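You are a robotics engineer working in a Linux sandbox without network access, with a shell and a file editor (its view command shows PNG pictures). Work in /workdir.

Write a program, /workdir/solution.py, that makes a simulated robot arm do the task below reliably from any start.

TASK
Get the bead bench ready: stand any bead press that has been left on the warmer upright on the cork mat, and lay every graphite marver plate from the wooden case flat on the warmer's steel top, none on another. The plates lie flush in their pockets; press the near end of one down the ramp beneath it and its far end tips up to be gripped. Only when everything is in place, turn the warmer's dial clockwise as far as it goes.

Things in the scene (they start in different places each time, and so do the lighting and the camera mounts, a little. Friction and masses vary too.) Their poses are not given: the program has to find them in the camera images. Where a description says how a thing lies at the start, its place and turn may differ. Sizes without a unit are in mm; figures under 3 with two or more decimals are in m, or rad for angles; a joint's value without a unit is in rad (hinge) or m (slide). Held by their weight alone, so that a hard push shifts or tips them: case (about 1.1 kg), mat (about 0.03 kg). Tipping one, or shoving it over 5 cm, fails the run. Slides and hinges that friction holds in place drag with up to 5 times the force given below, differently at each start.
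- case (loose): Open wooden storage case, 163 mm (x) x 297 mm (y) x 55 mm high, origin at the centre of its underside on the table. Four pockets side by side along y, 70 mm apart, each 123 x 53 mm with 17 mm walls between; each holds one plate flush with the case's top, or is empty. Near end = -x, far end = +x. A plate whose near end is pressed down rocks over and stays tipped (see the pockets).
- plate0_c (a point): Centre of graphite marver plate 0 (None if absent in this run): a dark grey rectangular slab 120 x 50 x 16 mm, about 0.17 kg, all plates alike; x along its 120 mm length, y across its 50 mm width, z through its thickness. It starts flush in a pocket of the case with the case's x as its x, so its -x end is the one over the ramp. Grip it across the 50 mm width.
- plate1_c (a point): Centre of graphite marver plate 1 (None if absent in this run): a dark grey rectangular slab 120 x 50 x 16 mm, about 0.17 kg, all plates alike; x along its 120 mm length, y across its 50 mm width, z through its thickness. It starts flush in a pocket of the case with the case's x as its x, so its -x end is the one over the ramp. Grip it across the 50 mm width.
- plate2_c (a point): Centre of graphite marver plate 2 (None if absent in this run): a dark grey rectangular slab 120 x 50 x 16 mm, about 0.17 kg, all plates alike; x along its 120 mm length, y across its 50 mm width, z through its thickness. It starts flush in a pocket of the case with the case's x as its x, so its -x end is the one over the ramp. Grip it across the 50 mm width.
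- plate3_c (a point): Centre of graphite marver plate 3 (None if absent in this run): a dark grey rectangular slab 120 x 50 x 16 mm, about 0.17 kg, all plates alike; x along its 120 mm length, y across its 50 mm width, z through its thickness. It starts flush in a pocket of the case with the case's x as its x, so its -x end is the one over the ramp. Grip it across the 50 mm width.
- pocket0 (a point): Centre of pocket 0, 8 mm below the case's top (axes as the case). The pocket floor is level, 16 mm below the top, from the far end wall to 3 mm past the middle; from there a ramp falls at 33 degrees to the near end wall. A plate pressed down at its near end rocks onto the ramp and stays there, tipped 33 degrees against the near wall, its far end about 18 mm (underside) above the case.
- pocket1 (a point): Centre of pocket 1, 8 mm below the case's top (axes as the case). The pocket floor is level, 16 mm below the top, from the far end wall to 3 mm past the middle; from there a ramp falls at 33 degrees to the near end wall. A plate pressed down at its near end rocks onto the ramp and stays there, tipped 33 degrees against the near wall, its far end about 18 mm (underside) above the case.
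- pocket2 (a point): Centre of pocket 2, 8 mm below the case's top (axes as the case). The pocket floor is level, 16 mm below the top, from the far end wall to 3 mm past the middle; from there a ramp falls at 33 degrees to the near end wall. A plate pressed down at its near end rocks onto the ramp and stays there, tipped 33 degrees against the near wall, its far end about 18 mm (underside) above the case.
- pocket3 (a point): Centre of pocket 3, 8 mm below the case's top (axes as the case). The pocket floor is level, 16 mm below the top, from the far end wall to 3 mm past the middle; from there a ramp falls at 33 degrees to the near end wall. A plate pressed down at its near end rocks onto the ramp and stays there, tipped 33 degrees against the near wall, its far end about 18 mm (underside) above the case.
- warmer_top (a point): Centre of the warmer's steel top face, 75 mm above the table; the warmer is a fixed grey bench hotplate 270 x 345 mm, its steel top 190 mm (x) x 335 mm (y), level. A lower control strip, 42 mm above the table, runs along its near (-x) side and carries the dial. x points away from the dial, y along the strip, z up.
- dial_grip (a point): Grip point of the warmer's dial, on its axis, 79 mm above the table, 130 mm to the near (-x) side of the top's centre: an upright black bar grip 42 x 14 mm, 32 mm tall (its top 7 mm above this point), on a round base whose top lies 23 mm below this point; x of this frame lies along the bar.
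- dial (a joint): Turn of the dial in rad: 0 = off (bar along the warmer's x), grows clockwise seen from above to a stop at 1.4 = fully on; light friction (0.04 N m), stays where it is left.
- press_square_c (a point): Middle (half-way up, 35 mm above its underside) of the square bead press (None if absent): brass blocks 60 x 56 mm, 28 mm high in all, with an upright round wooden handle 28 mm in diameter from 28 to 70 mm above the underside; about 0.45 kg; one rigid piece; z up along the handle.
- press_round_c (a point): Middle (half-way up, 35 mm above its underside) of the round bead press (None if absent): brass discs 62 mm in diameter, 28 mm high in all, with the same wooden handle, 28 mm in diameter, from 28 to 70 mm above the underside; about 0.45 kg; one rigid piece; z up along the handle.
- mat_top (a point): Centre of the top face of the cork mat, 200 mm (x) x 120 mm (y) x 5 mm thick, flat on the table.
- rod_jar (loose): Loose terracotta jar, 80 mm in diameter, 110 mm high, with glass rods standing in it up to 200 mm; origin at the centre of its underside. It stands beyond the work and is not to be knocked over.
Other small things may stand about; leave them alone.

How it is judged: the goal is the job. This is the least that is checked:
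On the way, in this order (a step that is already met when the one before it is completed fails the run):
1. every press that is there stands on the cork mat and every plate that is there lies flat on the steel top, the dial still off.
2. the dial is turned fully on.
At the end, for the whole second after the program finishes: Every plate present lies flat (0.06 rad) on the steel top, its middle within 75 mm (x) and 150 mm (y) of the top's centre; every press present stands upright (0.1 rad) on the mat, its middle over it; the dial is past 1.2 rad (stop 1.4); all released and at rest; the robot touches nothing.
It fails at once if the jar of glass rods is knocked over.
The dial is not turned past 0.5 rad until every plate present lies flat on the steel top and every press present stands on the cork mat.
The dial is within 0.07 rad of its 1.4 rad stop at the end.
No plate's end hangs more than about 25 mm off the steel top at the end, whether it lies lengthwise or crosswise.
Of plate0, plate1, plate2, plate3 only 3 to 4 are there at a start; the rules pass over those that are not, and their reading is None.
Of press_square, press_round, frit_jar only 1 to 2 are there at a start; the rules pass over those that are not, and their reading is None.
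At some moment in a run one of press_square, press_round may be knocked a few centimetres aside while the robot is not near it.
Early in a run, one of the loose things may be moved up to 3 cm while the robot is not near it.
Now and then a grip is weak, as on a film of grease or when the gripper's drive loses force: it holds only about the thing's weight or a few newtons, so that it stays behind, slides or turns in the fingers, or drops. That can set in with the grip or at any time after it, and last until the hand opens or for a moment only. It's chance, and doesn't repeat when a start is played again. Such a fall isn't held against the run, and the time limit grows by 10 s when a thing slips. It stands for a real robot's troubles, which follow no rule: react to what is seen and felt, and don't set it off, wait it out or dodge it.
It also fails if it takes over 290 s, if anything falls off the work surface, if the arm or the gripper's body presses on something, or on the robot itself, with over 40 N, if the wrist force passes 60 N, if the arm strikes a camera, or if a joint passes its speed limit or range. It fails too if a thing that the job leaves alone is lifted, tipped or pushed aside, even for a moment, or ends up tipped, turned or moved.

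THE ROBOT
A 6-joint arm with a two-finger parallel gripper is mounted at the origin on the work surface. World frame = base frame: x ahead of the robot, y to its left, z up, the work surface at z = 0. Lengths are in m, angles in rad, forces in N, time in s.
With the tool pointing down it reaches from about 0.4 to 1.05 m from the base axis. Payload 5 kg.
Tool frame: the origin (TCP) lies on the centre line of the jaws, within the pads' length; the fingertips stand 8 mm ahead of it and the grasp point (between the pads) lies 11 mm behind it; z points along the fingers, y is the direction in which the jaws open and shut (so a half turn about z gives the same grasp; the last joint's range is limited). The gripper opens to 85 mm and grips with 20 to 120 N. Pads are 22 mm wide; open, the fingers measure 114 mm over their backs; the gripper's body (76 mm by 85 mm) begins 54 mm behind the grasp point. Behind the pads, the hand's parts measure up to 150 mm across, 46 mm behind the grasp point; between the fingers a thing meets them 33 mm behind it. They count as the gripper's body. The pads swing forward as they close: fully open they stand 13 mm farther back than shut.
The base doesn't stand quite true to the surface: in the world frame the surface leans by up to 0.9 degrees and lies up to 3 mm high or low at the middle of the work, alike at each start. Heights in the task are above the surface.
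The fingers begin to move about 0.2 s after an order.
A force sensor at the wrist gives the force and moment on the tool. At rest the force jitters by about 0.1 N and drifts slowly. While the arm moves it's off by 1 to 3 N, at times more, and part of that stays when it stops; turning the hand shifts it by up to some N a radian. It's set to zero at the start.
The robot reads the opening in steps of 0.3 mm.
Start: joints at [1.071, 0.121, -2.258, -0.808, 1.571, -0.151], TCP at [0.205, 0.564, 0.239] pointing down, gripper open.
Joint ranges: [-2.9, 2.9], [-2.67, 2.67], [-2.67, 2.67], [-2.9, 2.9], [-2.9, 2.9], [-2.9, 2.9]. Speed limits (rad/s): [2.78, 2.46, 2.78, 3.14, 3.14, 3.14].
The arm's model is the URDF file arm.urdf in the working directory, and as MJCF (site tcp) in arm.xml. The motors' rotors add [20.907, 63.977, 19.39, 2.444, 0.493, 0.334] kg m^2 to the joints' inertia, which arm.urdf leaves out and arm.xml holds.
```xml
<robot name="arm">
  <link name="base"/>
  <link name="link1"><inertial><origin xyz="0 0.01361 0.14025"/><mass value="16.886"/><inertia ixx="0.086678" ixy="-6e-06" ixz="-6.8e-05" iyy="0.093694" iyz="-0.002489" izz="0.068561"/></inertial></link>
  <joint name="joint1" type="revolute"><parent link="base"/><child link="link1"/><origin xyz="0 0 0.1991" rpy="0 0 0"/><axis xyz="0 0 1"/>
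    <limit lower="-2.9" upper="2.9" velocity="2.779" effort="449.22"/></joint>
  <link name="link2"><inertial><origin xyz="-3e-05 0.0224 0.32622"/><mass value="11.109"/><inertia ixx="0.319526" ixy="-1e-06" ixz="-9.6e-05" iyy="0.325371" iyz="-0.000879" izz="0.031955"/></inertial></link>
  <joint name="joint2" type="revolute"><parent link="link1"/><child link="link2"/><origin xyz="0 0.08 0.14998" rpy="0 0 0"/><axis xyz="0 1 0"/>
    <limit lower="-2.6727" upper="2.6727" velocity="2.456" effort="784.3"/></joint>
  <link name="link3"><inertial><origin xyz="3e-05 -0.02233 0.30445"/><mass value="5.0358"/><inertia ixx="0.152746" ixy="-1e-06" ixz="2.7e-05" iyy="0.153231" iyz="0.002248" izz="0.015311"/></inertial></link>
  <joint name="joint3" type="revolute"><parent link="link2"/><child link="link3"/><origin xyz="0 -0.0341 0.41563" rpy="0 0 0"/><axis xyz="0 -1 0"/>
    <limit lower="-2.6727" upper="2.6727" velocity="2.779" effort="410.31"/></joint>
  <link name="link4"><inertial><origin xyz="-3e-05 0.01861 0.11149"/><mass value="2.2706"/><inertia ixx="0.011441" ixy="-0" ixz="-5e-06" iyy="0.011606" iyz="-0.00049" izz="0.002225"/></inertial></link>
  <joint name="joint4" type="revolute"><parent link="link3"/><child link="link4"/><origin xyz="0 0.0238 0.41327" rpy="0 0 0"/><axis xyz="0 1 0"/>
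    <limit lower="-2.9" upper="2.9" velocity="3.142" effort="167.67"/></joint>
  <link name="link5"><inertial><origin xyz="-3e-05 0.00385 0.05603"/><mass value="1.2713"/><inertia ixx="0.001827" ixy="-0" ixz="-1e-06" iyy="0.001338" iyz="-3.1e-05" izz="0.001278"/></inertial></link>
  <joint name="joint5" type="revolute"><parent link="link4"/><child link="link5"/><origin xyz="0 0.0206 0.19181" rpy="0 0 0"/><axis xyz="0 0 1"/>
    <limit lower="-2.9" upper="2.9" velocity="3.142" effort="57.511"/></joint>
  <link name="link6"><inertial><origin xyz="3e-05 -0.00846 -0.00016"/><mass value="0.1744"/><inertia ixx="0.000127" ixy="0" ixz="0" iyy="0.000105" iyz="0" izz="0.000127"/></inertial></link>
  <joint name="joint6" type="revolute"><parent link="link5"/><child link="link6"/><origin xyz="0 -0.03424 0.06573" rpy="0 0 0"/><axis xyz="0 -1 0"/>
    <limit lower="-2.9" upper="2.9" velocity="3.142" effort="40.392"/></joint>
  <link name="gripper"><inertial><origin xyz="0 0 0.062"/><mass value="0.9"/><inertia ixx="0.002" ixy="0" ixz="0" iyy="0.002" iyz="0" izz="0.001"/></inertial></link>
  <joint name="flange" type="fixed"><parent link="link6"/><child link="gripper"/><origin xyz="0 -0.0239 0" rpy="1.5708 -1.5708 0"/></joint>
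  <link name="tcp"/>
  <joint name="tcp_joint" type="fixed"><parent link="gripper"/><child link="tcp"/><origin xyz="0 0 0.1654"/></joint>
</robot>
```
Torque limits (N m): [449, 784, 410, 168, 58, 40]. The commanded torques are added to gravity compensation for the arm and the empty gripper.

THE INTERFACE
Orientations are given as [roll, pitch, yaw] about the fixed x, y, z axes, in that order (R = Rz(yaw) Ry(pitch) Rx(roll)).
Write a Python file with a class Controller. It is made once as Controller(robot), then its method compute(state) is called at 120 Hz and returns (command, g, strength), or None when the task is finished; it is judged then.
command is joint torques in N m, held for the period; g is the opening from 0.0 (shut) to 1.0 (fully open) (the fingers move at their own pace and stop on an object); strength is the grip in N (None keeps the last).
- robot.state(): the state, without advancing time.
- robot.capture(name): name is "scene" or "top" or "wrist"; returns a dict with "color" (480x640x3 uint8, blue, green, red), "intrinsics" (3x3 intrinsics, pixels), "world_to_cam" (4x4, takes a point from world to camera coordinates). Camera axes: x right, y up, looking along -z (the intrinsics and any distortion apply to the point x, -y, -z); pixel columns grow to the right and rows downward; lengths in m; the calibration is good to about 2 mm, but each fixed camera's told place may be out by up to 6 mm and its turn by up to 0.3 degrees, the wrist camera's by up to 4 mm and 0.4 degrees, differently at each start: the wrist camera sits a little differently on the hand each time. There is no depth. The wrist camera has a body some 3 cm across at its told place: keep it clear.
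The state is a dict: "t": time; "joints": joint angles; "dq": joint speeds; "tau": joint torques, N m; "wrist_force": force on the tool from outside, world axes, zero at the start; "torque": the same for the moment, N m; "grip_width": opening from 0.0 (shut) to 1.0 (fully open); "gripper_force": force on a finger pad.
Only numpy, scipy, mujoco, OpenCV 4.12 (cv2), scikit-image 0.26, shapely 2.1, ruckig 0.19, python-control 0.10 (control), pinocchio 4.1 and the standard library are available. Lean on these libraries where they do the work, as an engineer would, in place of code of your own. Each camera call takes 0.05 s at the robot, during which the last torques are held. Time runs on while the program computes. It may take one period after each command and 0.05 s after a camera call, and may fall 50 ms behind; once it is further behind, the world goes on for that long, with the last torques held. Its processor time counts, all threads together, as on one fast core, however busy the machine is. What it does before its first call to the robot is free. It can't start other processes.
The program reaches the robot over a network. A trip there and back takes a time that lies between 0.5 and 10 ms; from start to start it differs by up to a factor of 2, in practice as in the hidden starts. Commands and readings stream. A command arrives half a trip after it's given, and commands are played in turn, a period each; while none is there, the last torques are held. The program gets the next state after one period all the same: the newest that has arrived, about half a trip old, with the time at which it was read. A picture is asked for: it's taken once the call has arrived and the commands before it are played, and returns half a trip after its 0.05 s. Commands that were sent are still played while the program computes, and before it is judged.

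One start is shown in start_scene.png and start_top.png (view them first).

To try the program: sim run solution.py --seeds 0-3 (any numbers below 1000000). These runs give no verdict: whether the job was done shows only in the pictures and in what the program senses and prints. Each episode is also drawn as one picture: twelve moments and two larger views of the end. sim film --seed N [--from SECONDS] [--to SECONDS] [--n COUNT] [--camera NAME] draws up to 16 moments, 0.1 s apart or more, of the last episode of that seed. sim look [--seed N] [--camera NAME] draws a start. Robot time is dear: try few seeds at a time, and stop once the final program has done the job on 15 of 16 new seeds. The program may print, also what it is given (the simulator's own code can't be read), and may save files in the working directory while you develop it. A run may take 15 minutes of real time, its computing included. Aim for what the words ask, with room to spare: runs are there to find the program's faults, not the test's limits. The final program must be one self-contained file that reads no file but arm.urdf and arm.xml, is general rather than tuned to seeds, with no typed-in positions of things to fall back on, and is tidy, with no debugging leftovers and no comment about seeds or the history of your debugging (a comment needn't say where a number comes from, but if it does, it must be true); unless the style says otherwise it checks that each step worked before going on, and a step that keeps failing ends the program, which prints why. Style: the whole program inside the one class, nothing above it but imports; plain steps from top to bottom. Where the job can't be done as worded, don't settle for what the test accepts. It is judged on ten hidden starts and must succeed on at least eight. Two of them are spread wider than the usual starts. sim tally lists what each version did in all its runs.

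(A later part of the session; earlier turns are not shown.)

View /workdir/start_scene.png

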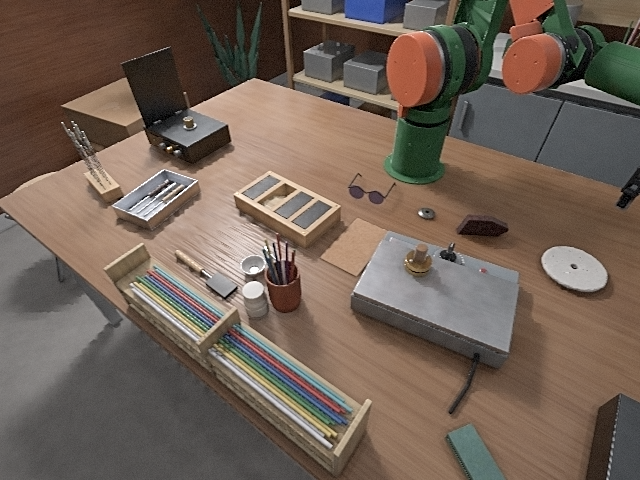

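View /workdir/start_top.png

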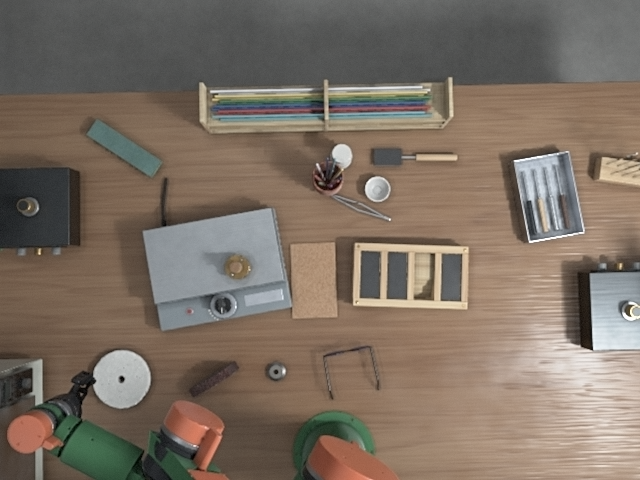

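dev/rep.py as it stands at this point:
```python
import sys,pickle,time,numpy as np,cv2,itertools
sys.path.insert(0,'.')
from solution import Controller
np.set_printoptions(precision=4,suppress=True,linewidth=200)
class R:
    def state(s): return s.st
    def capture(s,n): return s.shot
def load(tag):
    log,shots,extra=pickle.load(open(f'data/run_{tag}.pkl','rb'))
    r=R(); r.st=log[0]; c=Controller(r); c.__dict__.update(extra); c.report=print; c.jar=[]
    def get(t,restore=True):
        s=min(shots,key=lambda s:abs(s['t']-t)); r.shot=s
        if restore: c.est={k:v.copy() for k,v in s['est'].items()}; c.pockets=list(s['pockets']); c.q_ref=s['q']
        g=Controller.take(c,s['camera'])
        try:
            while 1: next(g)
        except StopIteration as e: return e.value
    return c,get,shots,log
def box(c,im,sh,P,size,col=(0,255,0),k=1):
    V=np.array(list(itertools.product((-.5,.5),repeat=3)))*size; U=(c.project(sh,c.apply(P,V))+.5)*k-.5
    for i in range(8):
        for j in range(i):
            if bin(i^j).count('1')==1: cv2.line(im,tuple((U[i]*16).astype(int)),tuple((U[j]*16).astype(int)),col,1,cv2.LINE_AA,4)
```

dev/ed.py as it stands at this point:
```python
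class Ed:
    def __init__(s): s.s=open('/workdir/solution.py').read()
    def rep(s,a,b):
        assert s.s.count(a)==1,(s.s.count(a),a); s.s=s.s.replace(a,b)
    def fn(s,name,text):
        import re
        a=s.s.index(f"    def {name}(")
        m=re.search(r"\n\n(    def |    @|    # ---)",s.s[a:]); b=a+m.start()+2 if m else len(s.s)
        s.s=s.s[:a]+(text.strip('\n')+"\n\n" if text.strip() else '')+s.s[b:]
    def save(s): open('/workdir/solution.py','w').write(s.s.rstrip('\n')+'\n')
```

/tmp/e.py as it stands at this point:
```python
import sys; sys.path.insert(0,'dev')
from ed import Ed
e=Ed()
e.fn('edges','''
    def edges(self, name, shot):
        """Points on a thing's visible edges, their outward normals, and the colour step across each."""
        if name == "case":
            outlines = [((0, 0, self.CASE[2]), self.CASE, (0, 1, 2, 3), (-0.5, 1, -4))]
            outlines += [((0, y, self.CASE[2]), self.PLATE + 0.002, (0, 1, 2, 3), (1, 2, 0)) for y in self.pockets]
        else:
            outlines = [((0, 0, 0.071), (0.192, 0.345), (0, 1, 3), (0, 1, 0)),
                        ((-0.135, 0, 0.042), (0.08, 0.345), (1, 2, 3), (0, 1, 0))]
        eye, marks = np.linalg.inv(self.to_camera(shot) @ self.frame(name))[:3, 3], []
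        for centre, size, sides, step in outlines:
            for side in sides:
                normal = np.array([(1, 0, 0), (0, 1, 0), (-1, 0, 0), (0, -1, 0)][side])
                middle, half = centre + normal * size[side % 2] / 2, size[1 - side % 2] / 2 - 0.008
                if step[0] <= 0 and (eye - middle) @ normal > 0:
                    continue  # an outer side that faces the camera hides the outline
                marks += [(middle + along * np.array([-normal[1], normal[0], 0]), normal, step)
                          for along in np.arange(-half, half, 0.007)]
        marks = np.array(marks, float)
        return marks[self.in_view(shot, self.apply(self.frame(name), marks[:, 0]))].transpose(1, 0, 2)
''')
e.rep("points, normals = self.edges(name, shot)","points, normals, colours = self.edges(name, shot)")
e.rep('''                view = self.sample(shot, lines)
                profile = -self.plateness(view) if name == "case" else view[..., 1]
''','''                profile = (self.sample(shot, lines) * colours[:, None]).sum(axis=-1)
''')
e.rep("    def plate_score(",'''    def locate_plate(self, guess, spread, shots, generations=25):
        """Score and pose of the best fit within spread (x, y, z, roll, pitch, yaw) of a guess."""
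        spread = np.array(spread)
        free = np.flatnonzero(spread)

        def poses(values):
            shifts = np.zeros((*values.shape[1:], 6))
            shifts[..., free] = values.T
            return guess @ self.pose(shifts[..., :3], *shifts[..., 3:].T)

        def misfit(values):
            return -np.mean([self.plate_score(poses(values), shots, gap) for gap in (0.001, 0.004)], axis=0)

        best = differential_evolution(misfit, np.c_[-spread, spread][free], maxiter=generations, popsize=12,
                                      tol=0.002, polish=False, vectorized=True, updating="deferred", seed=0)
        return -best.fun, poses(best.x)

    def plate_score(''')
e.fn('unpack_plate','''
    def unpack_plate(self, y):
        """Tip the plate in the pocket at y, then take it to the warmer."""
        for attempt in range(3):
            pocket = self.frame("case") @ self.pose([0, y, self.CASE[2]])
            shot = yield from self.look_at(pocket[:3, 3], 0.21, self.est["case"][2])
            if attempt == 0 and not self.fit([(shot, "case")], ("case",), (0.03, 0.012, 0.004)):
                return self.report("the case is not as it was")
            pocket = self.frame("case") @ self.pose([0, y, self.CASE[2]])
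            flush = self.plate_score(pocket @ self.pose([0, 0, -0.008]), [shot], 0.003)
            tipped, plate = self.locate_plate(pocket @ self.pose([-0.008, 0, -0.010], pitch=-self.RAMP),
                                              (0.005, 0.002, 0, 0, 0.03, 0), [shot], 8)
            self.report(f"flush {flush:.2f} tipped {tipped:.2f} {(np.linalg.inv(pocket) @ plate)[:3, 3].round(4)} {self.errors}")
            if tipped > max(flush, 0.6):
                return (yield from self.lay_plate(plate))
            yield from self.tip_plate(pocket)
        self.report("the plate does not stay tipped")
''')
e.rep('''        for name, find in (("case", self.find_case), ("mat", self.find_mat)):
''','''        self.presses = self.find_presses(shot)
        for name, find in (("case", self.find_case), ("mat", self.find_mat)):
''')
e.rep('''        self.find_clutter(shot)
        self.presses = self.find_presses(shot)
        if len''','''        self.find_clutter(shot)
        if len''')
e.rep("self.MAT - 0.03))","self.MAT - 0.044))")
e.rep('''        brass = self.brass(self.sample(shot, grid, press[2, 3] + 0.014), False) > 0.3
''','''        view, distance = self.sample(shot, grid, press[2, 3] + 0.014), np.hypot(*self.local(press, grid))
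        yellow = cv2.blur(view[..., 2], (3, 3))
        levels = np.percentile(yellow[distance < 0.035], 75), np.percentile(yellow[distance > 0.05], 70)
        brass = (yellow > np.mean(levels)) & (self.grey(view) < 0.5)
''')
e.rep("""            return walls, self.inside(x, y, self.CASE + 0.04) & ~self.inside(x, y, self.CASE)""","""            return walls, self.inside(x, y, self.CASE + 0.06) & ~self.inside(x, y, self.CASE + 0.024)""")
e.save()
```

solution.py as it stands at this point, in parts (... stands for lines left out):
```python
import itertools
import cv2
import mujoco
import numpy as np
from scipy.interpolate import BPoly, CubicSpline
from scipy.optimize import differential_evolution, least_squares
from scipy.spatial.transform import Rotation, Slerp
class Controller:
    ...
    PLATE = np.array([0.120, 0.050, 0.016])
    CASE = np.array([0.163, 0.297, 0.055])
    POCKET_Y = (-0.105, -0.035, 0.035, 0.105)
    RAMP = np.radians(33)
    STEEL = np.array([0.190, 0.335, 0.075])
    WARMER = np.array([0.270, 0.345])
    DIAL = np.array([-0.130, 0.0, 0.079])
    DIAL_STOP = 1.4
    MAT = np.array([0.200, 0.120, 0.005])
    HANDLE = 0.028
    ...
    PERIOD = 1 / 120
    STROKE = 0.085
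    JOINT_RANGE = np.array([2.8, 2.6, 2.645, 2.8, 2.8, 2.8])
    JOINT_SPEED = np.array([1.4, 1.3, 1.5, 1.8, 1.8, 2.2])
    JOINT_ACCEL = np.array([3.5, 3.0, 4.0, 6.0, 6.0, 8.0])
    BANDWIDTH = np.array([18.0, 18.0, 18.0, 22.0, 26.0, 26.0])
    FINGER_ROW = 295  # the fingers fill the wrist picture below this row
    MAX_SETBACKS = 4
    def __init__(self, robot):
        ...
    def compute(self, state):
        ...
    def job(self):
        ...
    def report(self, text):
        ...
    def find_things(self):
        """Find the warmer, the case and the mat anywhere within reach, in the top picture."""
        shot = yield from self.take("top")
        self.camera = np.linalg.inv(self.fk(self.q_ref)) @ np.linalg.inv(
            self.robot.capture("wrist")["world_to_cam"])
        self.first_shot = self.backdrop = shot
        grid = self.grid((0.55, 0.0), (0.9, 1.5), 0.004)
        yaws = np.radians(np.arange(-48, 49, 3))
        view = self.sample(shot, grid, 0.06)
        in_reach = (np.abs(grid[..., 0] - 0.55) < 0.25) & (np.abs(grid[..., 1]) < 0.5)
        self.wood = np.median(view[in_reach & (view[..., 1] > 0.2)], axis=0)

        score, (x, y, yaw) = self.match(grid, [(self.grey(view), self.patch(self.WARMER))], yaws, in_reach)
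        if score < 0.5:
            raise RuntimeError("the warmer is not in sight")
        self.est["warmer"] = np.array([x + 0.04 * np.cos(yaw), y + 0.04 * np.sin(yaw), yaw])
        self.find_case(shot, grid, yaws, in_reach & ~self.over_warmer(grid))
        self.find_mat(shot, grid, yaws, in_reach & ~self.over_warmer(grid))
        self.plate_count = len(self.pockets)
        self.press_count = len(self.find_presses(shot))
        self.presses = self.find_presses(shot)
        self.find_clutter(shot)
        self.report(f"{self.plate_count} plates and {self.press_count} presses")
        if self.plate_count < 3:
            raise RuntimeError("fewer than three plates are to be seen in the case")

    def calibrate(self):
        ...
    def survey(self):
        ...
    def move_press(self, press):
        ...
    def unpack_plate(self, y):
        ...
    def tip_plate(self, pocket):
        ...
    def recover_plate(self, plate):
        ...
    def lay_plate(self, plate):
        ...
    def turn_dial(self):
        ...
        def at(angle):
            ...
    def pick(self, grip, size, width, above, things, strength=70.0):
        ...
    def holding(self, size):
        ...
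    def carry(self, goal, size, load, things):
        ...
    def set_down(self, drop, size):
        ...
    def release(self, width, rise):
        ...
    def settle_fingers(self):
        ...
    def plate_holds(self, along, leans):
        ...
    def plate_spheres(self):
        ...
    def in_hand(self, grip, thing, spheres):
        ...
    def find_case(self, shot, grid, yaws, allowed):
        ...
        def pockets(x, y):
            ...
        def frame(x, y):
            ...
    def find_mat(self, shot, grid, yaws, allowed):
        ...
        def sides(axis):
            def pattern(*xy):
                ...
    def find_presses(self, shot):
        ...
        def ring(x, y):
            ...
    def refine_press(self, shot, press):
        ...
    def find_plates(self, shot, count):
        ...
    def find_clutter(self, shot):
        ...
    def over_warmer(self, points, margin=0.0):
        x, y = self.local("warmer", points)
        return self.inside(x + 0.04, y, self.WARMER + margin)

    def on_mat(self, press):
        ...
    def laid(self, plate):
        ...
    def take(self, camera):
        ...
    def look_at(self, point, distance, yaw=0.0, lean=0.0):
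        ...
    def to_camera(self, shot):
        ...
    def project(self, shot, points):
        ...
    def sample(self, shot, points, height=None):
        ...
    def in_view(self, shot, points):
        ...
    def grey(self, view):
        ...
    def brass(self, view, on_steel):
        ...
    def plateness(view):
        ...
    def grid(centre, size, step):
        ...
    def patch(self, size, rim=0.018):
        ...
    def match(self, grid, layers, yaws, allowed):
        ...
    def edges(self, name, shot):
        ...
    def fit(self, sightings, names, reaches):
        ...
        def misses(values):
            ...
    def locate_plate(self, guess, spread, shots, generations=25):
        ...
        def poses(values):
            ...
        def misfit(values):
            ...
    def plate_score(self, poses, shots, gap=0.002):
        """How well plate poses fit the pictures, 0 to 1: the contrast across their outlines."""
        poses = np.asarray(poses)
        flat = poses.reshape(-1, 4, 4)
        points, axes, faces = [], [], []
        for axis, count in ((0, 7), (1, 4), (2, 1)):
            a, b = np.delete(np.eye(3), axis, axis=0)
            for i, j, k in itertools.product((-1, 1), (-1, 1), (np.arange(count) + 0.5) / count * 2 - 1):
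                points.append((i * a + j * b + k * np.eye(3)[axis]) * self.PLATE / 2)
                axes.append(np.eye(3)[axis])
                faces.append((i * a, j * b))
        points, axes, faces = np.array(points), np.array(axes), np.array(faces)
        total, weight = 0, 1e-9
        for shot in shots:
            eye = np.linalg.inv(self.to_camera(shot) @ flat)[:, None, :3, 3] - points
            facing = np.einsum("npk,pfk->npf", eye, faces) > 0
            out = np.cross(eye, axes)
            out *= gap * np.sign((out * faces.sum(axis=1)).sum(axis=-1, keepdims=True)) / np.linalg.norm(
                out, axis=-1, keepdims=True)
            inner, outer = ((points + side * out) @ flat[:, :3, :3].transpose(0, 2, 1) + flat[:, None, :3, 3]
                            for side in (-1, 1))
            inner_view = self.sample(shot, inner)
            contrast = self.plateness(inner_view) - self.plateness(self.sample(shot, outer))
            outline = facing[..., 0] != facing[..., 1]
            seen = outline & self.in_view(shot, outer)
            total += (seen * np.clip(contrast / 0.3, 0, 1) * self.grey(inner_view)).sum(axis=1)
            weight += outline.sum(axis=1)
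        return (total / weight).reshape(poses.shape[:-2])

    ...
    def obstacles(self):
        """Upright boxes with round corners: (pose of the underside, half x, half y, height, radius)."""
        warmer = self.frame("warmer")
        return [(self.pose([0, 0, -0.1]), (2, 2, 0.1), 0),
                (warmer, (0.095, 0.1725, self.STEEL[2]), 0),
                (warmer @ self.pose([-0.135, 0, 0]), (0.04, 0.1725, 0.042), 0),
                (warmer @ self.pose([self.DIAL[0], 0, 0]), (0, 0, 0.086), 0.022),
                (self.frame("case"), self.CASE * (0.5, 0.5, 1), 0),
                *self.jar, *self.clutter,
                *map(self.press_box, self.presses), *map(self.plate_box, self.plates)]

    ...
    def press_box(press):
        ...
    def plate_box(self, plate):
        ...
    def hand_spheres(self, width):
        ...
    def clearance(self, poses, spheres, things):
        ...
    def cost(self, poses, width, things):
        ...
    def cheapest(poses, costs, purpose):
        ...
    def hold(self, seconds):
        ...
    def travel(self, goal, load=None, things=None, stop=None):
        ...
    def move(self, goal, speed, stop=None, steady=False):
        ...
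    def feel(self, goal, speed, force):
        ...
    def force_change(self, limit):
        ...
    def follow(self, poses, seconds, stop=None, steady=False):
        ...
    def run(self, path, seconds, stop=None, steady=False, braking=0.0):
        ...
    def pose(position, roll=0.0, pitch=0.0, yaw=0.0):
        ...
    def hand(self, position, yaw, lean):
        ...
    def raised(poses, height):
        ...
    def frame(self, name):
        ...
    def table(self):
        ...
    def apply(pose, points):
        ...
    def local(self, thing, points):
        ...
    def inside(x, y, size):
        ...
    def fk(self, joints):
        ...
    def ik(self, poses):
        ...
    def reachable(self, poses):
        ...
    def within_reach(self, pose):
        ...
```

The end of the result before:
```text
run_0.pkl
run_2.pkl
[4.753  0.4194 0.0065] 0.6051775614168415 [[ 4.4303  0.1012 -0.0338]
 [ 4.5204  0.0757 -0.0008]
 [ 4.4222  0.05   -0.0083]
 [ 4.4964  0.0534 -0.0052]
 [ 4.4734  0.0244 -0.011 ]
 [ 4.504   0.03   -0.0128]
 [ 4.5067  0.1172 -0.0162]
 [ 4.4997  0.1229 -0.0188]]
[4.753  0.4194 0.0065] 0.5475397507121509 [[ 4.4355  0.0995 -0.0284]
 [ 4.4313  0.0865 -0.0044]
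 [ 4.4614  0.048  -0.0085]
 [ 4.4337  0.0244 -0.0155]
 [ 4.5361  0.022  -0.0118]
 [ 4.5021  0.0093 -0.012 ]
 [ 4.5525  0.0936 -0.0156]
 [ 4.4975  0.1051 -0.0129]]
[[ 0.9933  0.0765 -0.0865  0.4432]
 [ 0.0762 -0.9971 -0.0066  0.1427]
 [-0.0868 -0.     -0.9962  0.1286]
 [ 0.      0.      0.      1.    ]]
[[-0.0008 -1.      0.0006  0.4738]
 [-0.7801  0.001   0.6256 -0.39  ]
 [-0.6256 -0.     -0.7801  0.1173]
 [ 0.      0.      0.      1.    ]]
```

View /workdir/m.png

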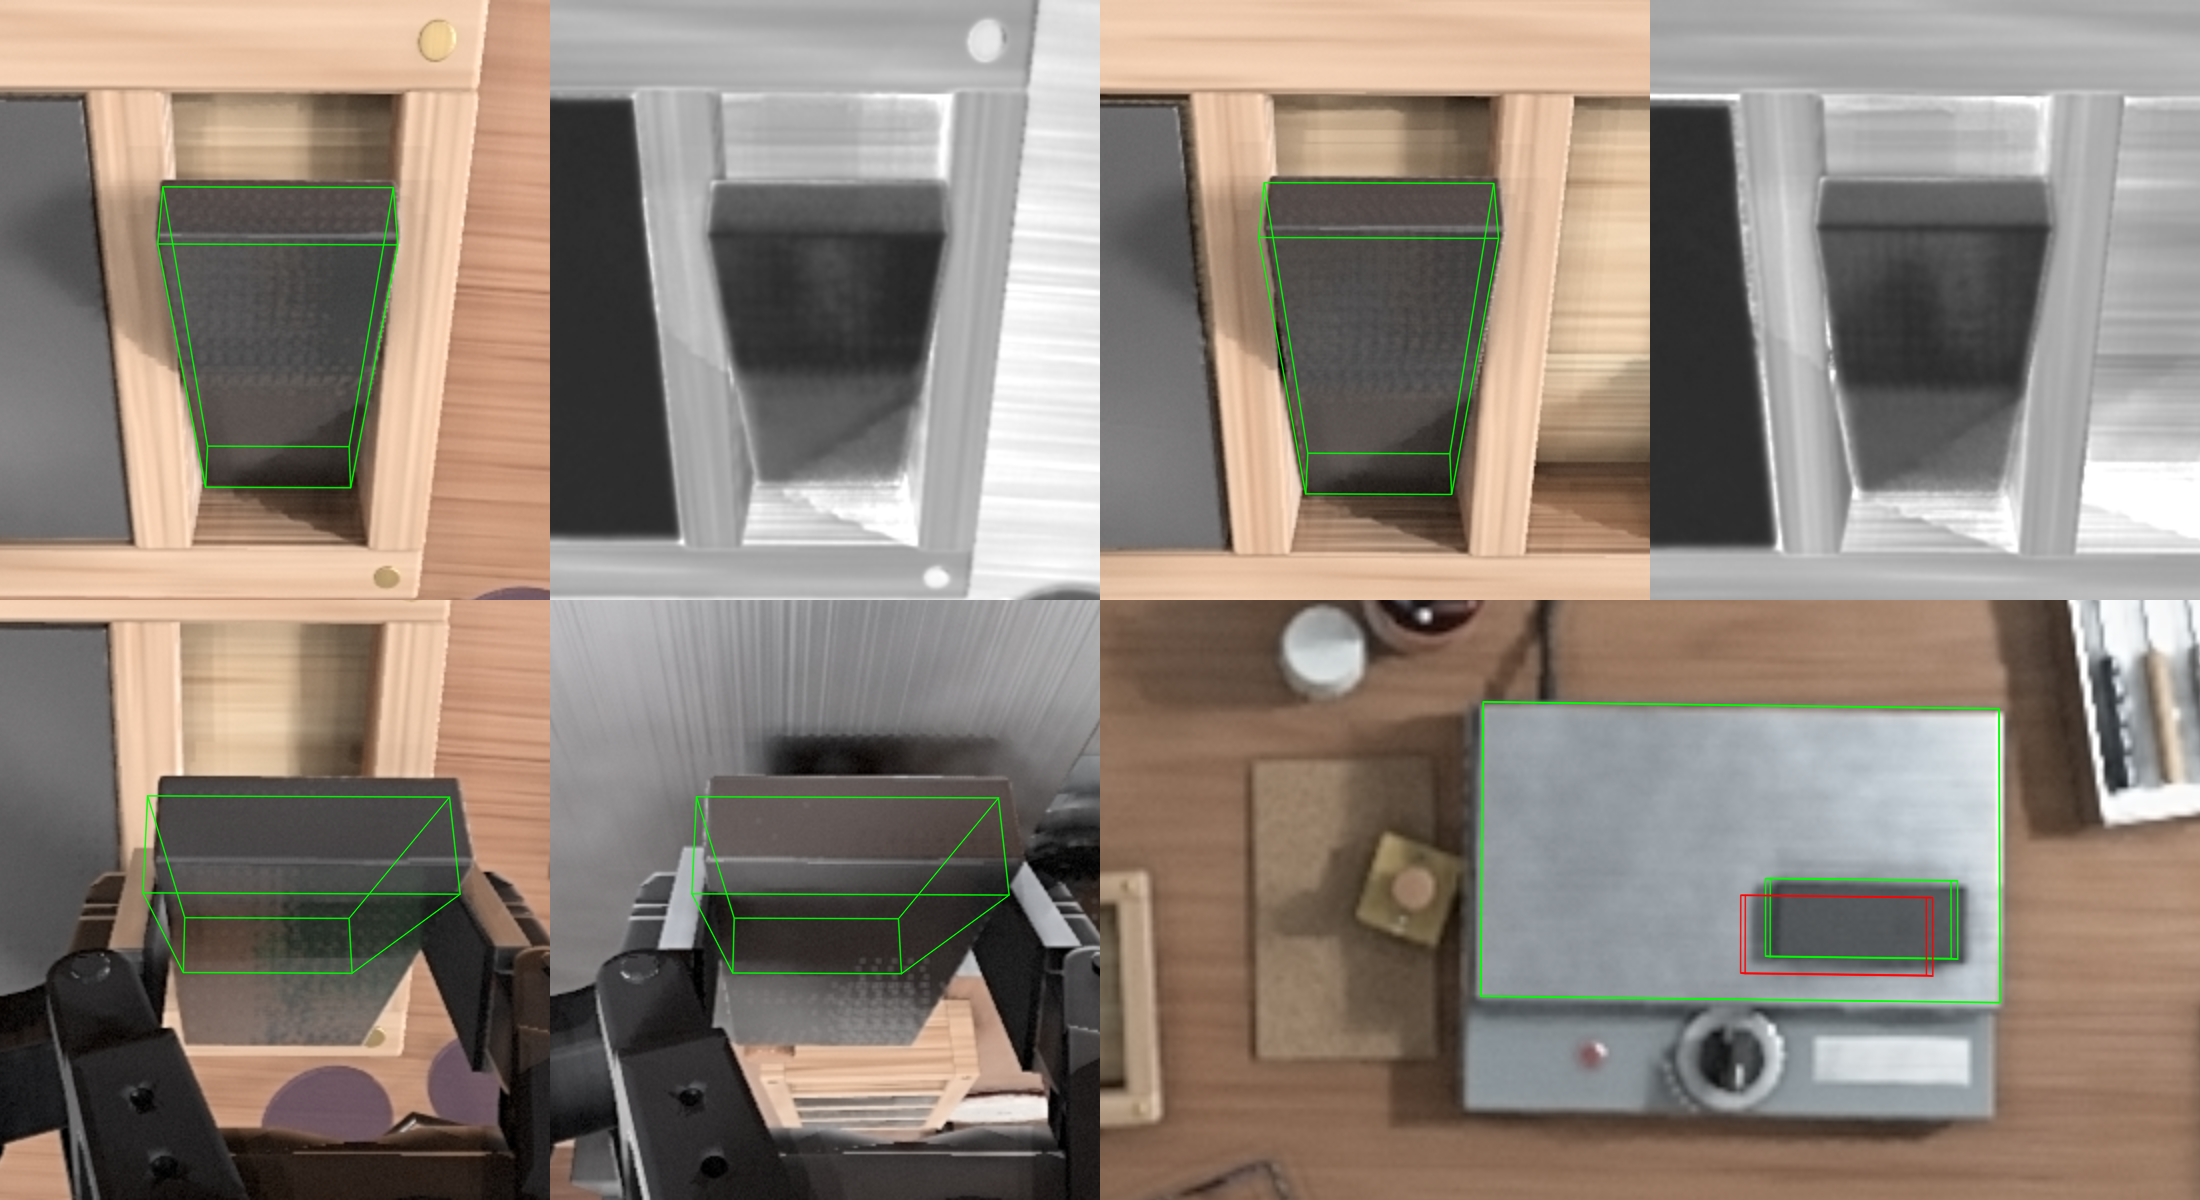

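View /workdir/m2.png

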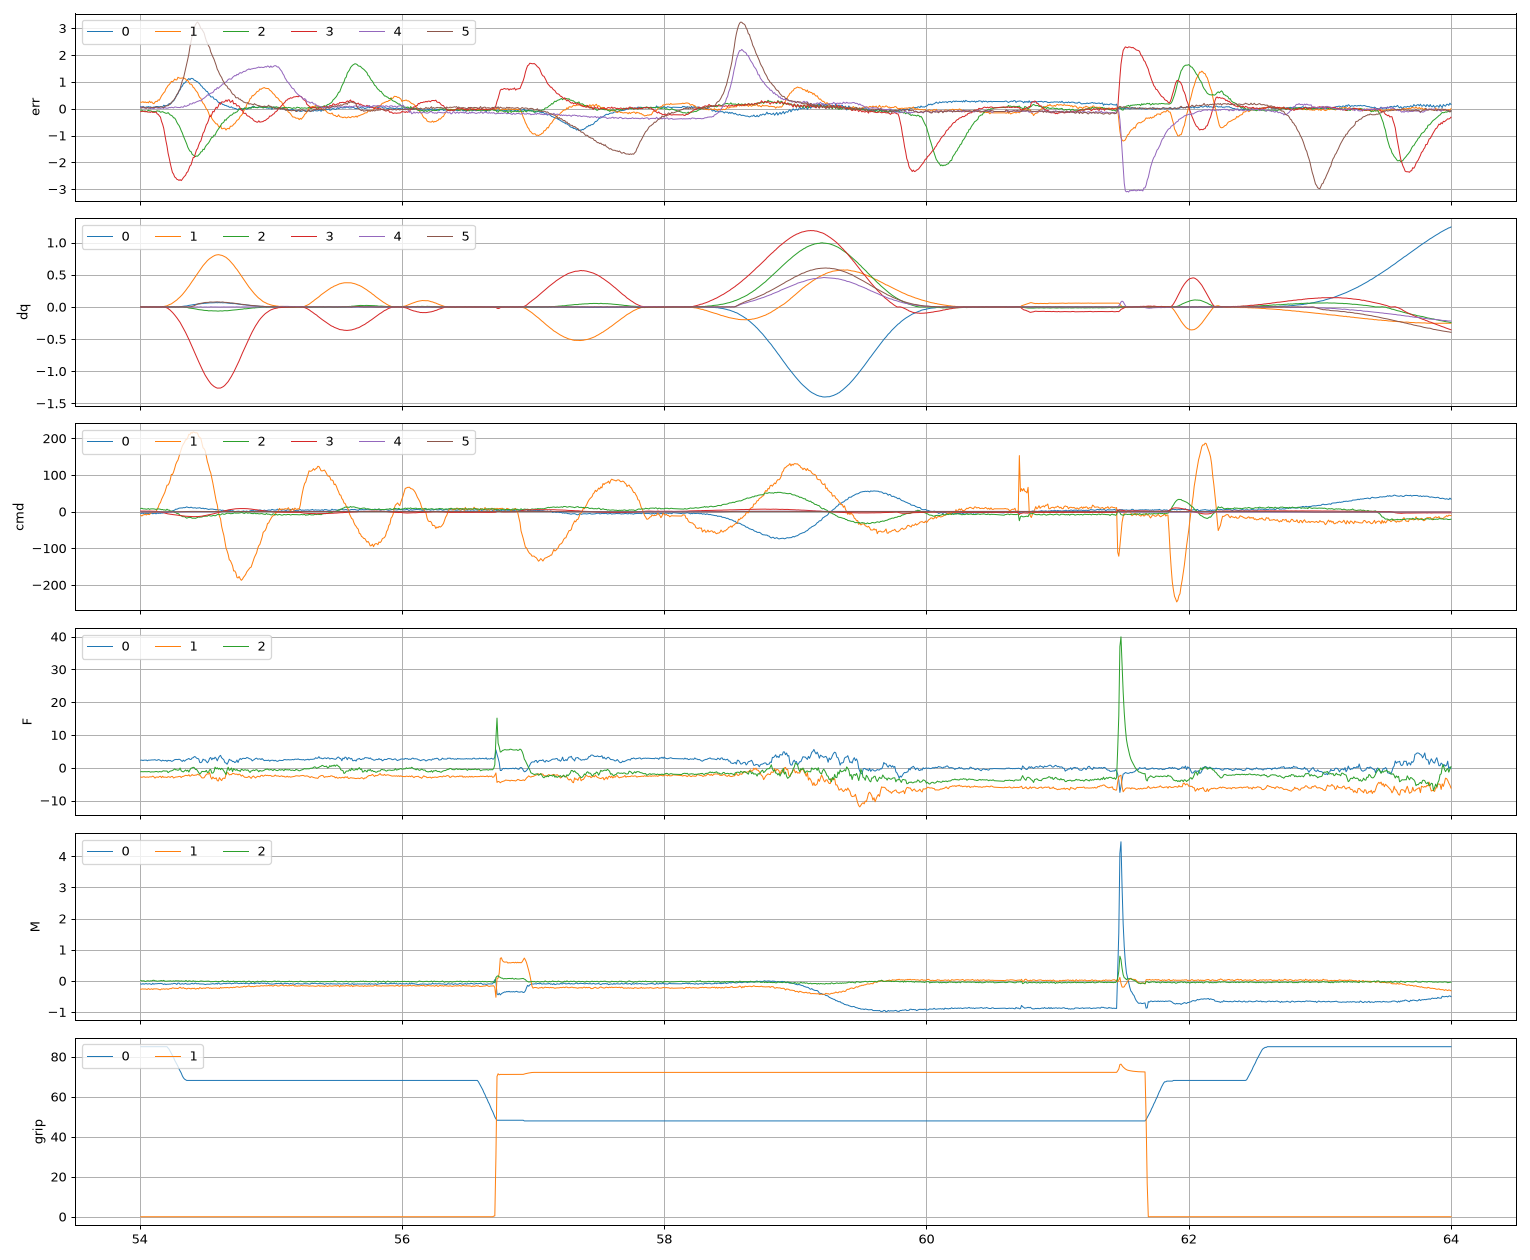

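```bash
cd /workdir; cat > dev/v10.py <<'E'
import sys; sys.path.insert(0,'dev')
from rep import *
I=[]
for tag in (2,0):
    c,get,shots,log=load(tag); get(shots[5]['t'])
    S=[get(s['t'],False) for s in shots[:5]]
    for n in ('wrist','table'): c.est[n]=c.est[n]*0
    sg=[(s,'case') for s in S[1:4]]
    c.fit(sg,('case',),(.02,.01)); c.fit(sg,('case','wrist','table'),(.012,.005,.003))
    T=c.table(); print(tag,c.errors,c.est['wrist']*1e3,c.est['table']*1e3,[(T@[x,y,0,1])[2]*1e3 for x,y in((.539,-.13),(.481,.36))])
    c.fit([(S[4],'warmer')],('warmer',),(.02,.005))
    im=cv2.resize(S[4]['color'],None,fx=3,fy=3,interpolation=cv2.INTER_CUBIC); box(c,im,S[4],c.frame('warmer')@c.pose([0,0,.075]),c.STEEL*[1,1,0],k=3); box(c,im,S[4],c.frame('warmer')@c.pose([-.135,0,.042]),np.array([.08,.345,0]),(0,0,255),k=3)
    I.append(im[:1000,200:1750])
cv2.imwrite('m.png',np.vstack(I))
E
python dev/v10.py
```

View /workdir/m.png

```text
2 [0.33, 0.37, 0.53] [ 1.4614 -1.3369 -0.5174 -2.596  -0.7488 -0.7671] [ 3.8828 -3.1495  5.5436] [np.float64(1.3042028798356877), np.float64(0.08249622352114738)]
0 [0.45, 0.36, 0.65] [ 0.7253 -1.0254  1.7722 -4.6469  0.2721  0.3647] [2.1306 0.8784 4.6427] [np.float64(-0.4859630221388778), np.float64(0.21372238278247754)]
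```

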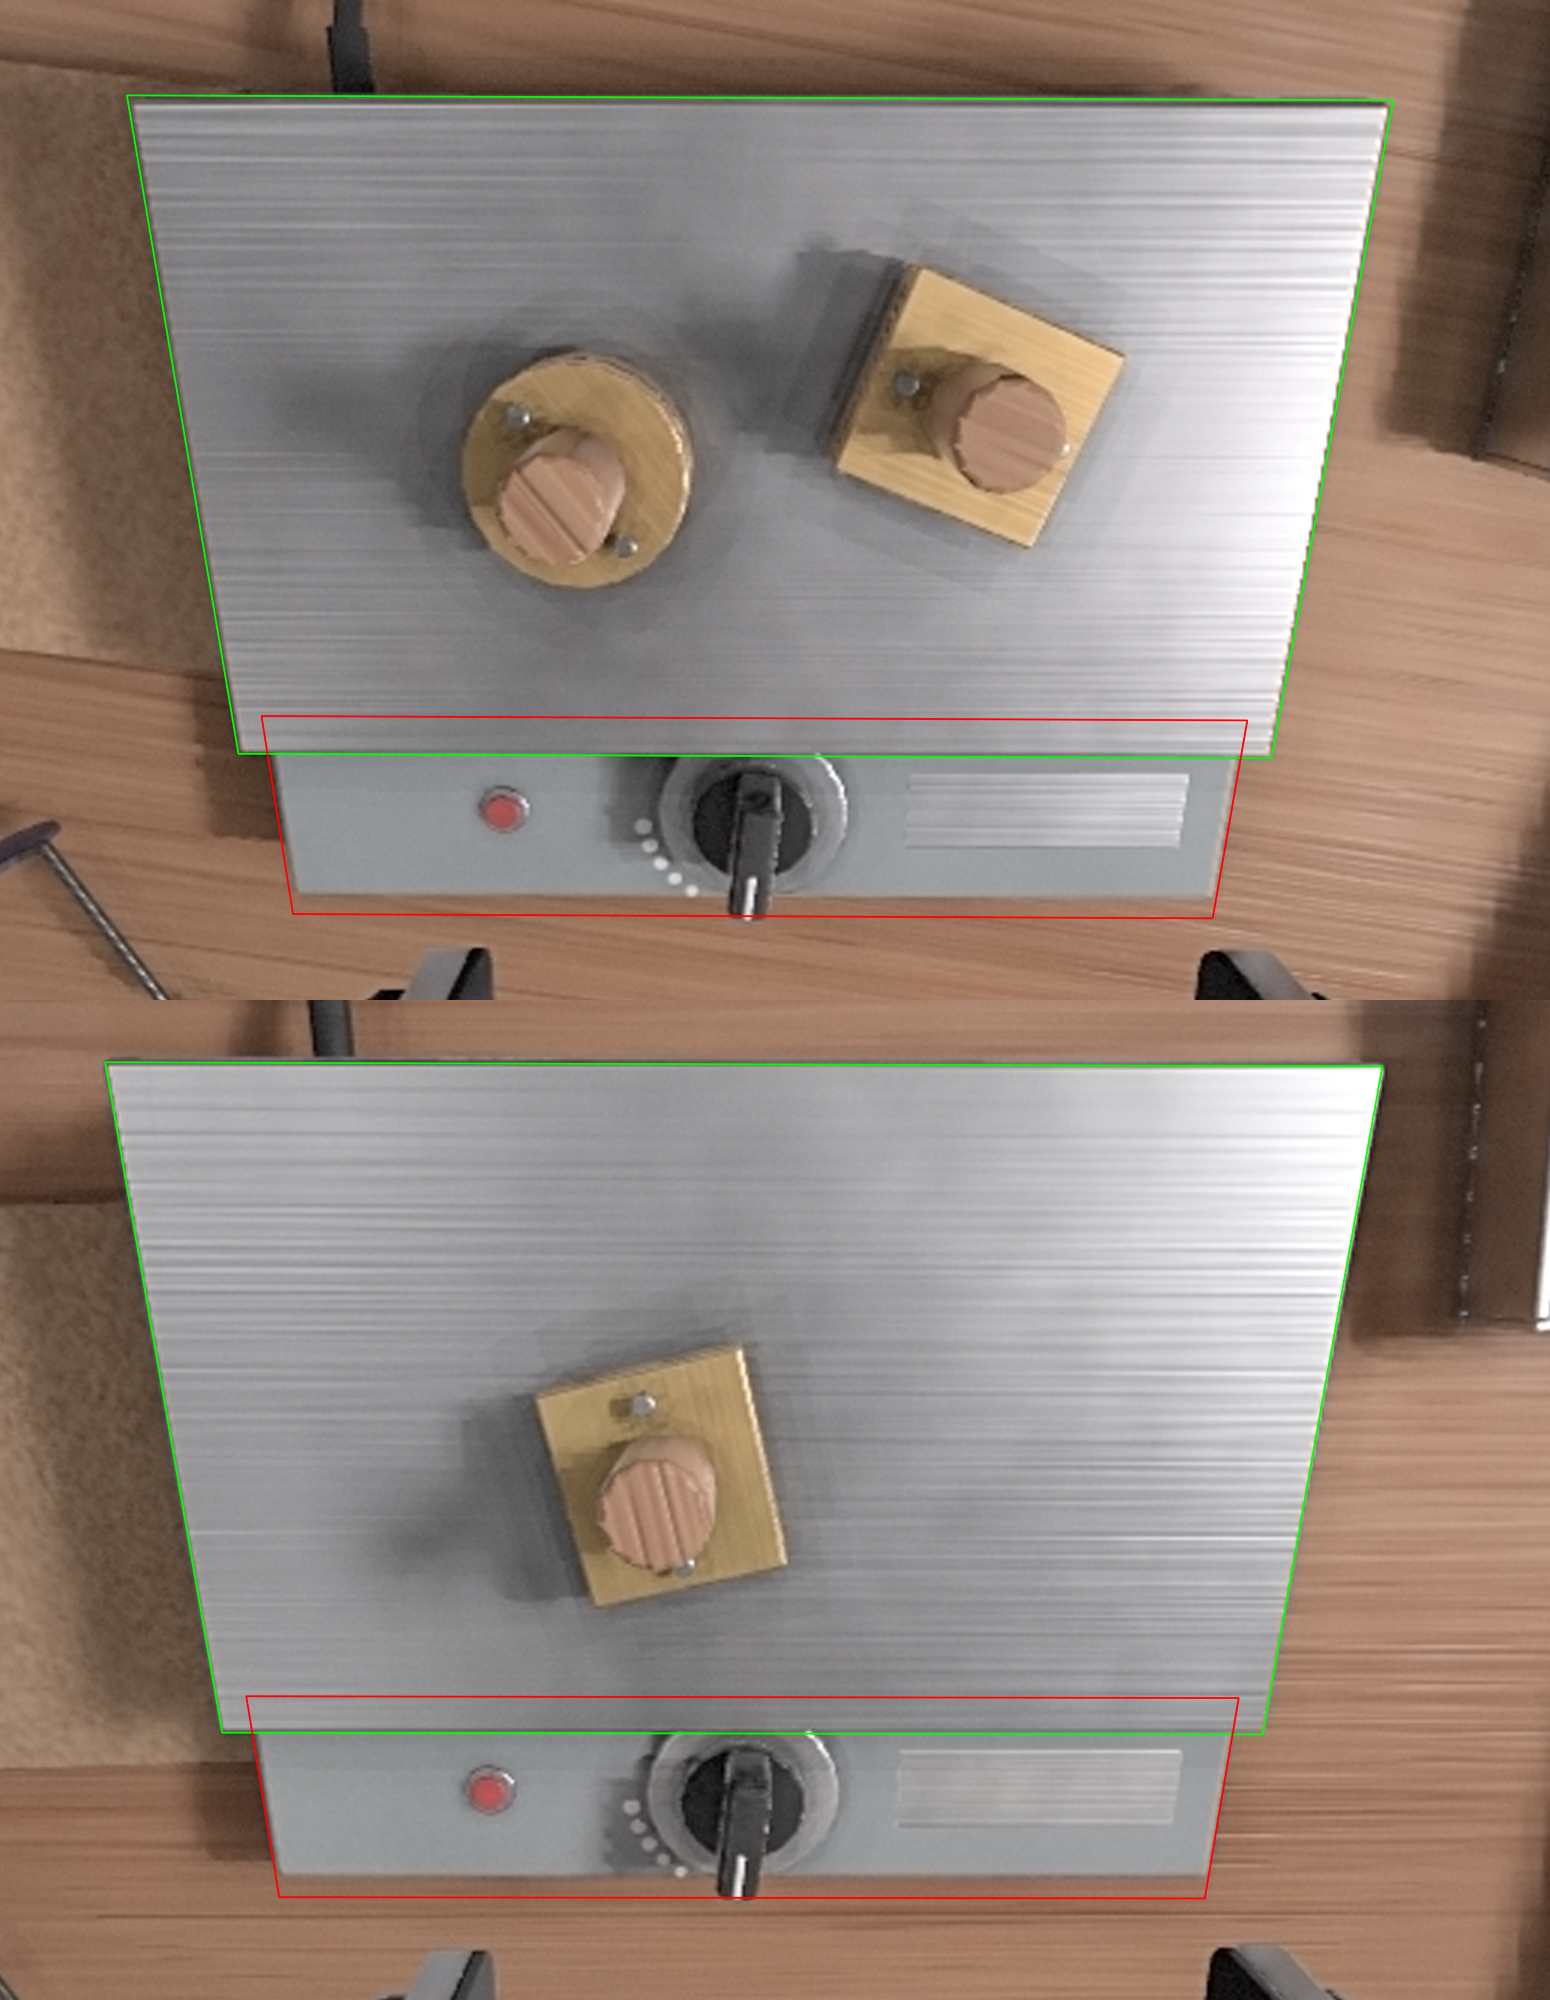

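```bash
cd /workdir; cat > /tmp/e.py <<'E'
import sys; sys.path.insert(0,'dev')
from ed import Ed
e=Ed()
e.rep('''            outlines = [((0, 0, 0.071), (0.192, 0.345), (0, 1, 3), (0, 1, 0)),
                        ((-0.135, 0, 0.042), (0.08, 0.345), (1, 2, 3), (0, 1, 0))]
''','''            outlines = [((0, 0, self.STEEL[2]), self.STEEL, (0, 1, 3), (0, 1, 0)),
                        ((0, 0, self.STEEL[2]), self.STEEL, (2,), (-0.5, -2, 0))]
''')
e.rep("x + 0.04 * np.cos(yaw), y + 0.04 * np.sin(yaw)","x + 0.035 * np.cos(yaw), y + 0.035 * np.sin(yaw)")
e.rep("self.inside(x + 0.04, y, self.WARMER + margin)","self.inside(x + 0.035, y, self.WARMER + margin)")
e.rep("(warmer, (0.095, 0.1725, self.STEEL[2]), 0)","(warmer, (0.1, 0.1725, self.STEEL[2]), 0)")
e.rep("(warmer @ self.pose([-0.135, 0, 0]), (0.04, 0.1725, 0.042), 0)","(warmer @ self.pose([-0.135, 0, 0]), (0.035, 0.1725, 0.042), 0)")
e.rep("* self.grey(inner_view)).sum(axis=1)","* self.grey(inner_view, 0.1)).sum(axis=1)")
e.fn('grey','''
    def grey(self, view, margin=0.21):
        """0 to 1: how surely a colour is less red than the table by the margin."""
        return np.clip((self.wood[1] - margin - view[..., 1]) / 0.1, 0, 1)
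''')
e.save()
E
python /tmp/e.py; cat > dev/v10.py <<'E'
import sys; sys.path.insert(0,'dev')
from rep import *
for tag in (2,0):
    c,get,shots,log=load(tag); get(shots[5]['t'])
    S=[get(s['t'],False) for s in shots[:5]]
    for n in ('wrist','table','top'): c.est[n]=c.est[n]*0
    sg=[(s,'case') for s in S[1:4]]+[(S[0],'warmer'),(S[4],'warmer')]
    c.fit(sg,('case','warmer'),(.03,.02)); c.fit(sg,('case','warmer','top','wrist','table'),(.012,.005,.003))
    T=c.table(); print(tag,c.errors,c.est['wrist']*1e3,c.est['table']*1e3,[round((T@[x,y,0,1])[2]*1e3,2) for x,y in((.539,-.13),(.481,.36))])
est={k:c.est[k].copy() for k in('wrist','table','top','warmer')}
def g2(t):
    sh=get(t); c.est.update(est); return sh
for t,y in ((31.3,-.105),(53.9,-.105),(84.1,-.035),(89.1,-.035)):
    sh=g2(t); c.fit([(sh,'case')],('case',),(.012,.004))
    s,P=c.locate_plate(c.frame('case')@c.pose([-.008,y,.045],pitch=-c.RAMP),(.005,.002,0,0,.03,0),[sh],8)
    print(t,s,c.plate_score(c.frame('case')@c.pose([0,y,.047]),[sh],.003),(np.linalg.inv(c.frame('case'))@P)[:3,3])
J=[]
for t in (58.1,60.5):
    sh=g2(t); im=cv2.resize(sh['color'],None,fx=2,fy=2); H=c.fk(sh['q'])
    P=H@np.linalg.inv(c.plate_holds(.032,.676)); box(c,im,sh,P,c.PLATE,k=2)
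    c.FINGER_ROW=430; s,Q=c.locate_plate(P,(.01,.004,.01,0,.3,0),[sh],20); box(c,im,sh,Q,c.PLATE,(0,0,255),k=2); print(s,np.linalg.inv(P)@Q)
    J.append(im[360:,400:950])
c.backdrop=g2(46.8); sh=g2(66.5); G=c.grid(c.est['warmer'][:2],(.3,.4),.002)
v,b=(c.sample(x,G,.091) for x in(sh,c.backdrop)); ch=c.plateness(v)-c.plateness(b); print(ch[50:62:3,70:125:2].round(1))
J.append(cv2.resize(cv2.cvtColor(np.clip(ch[::-1,::-1]*200+50,0,255).astype(np.uint8),cv2.COLOR_GRAY2BGR),(800,600)))
cv2.imwrite('m.png',np.hstack(J)); print([c.local('warmer',p[:2,3]) for p in c.find_plates(sh,1)])
E
python dev/v10.py
```

View /workdir/m.png

```text
2 [0.35, 0.39, 0.45, 0.23, 0.3] [ 1.007  -1.4081 -0.5143 -2.3435 -2.1688 -1.1879] [ 3.0481 -1.1514  5.0247] [np.float64(0.49), np.float64(0.22)]
0 [0.43, 0.39, 0.65, 0.3, 0.72] [ 0.7509 -1.0937  1.7223 -4.2832  0.1843  1.3871] [1.5138 0.2376 2.5434] [np.float64(0.11), np.float64(0.38)]
31.3 0.554668068862692 0.9999999999583333 [-0.0082 -0.1043  0.0449]
53.9 0.9174255529657209 0.2926188309865462 [-0.0082 -0.1052  0.0449]
84.1 0.5142395297471992 0.9999999999583333 [-0.004  -0.0351  0.0476]
89.1 0.9068816899875429 0.304205000387868 [-0.0082 -0.037   0.0449]
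0.7584216594380035 [[ 0.9999  0.     -0.0132 -0.0018]
 [ 0.      1.     -0.     -0.0016]
 [ 0.0132 -0.      0.9999 -0.0006]
 [ 0.      0.      0.      1.    ]]
0.8396011113280881 [[ 0.9645 -0.     -0.2641  0.0084]
 [-0.      1.     -0.     -0.0002]
 [ 0.2641 -0.      0.9645  0.007 ]
 [ 0.      0.      0.      1.    ]]
[[ 0.6  0.6  0.6  0.6  0.6  0.6  0.6  0.6  0.6  0.6  0.7  0.8  0.6  0.6  0.4  0.1 -0.  -0.  -0.   0.  -0.  -0.   0.  -0.  -0.  -0.  -0.  -0. ]
 [ 0.6  0.6  0.6  0.6  0.6  0.6  0.6  0.6  0.6  0.6  0.8  0.8  0.7  0.6  0.4  0.1 -0.  -0.   0.  -0.   0.  -0.  -0.  -0.  -0.  -0.  -0.  -0. ]
 [ 0.6  0.6  0.6  0.6  0.6  0.6  0.6  0.6  0.6  0.7  0.8  0.8  0.6  0.6  0.4  0.1 -0.  -0.   0.   0.   0.   0.  -0.  -0.  -0.  -0.   0.  -0. ]
 [ 0.6  0.6  0.6  0.6  0.6  0.6  0.6  0.6  0.6  0.7  0.9  0.8  0.6  0.5  0.3  0.1 -0.  -0.   0.   0.   0.  -0.  -0.  -0.  -0.   0.   0.   0. ]]
[array([-0.0502, -0.0598])]
```

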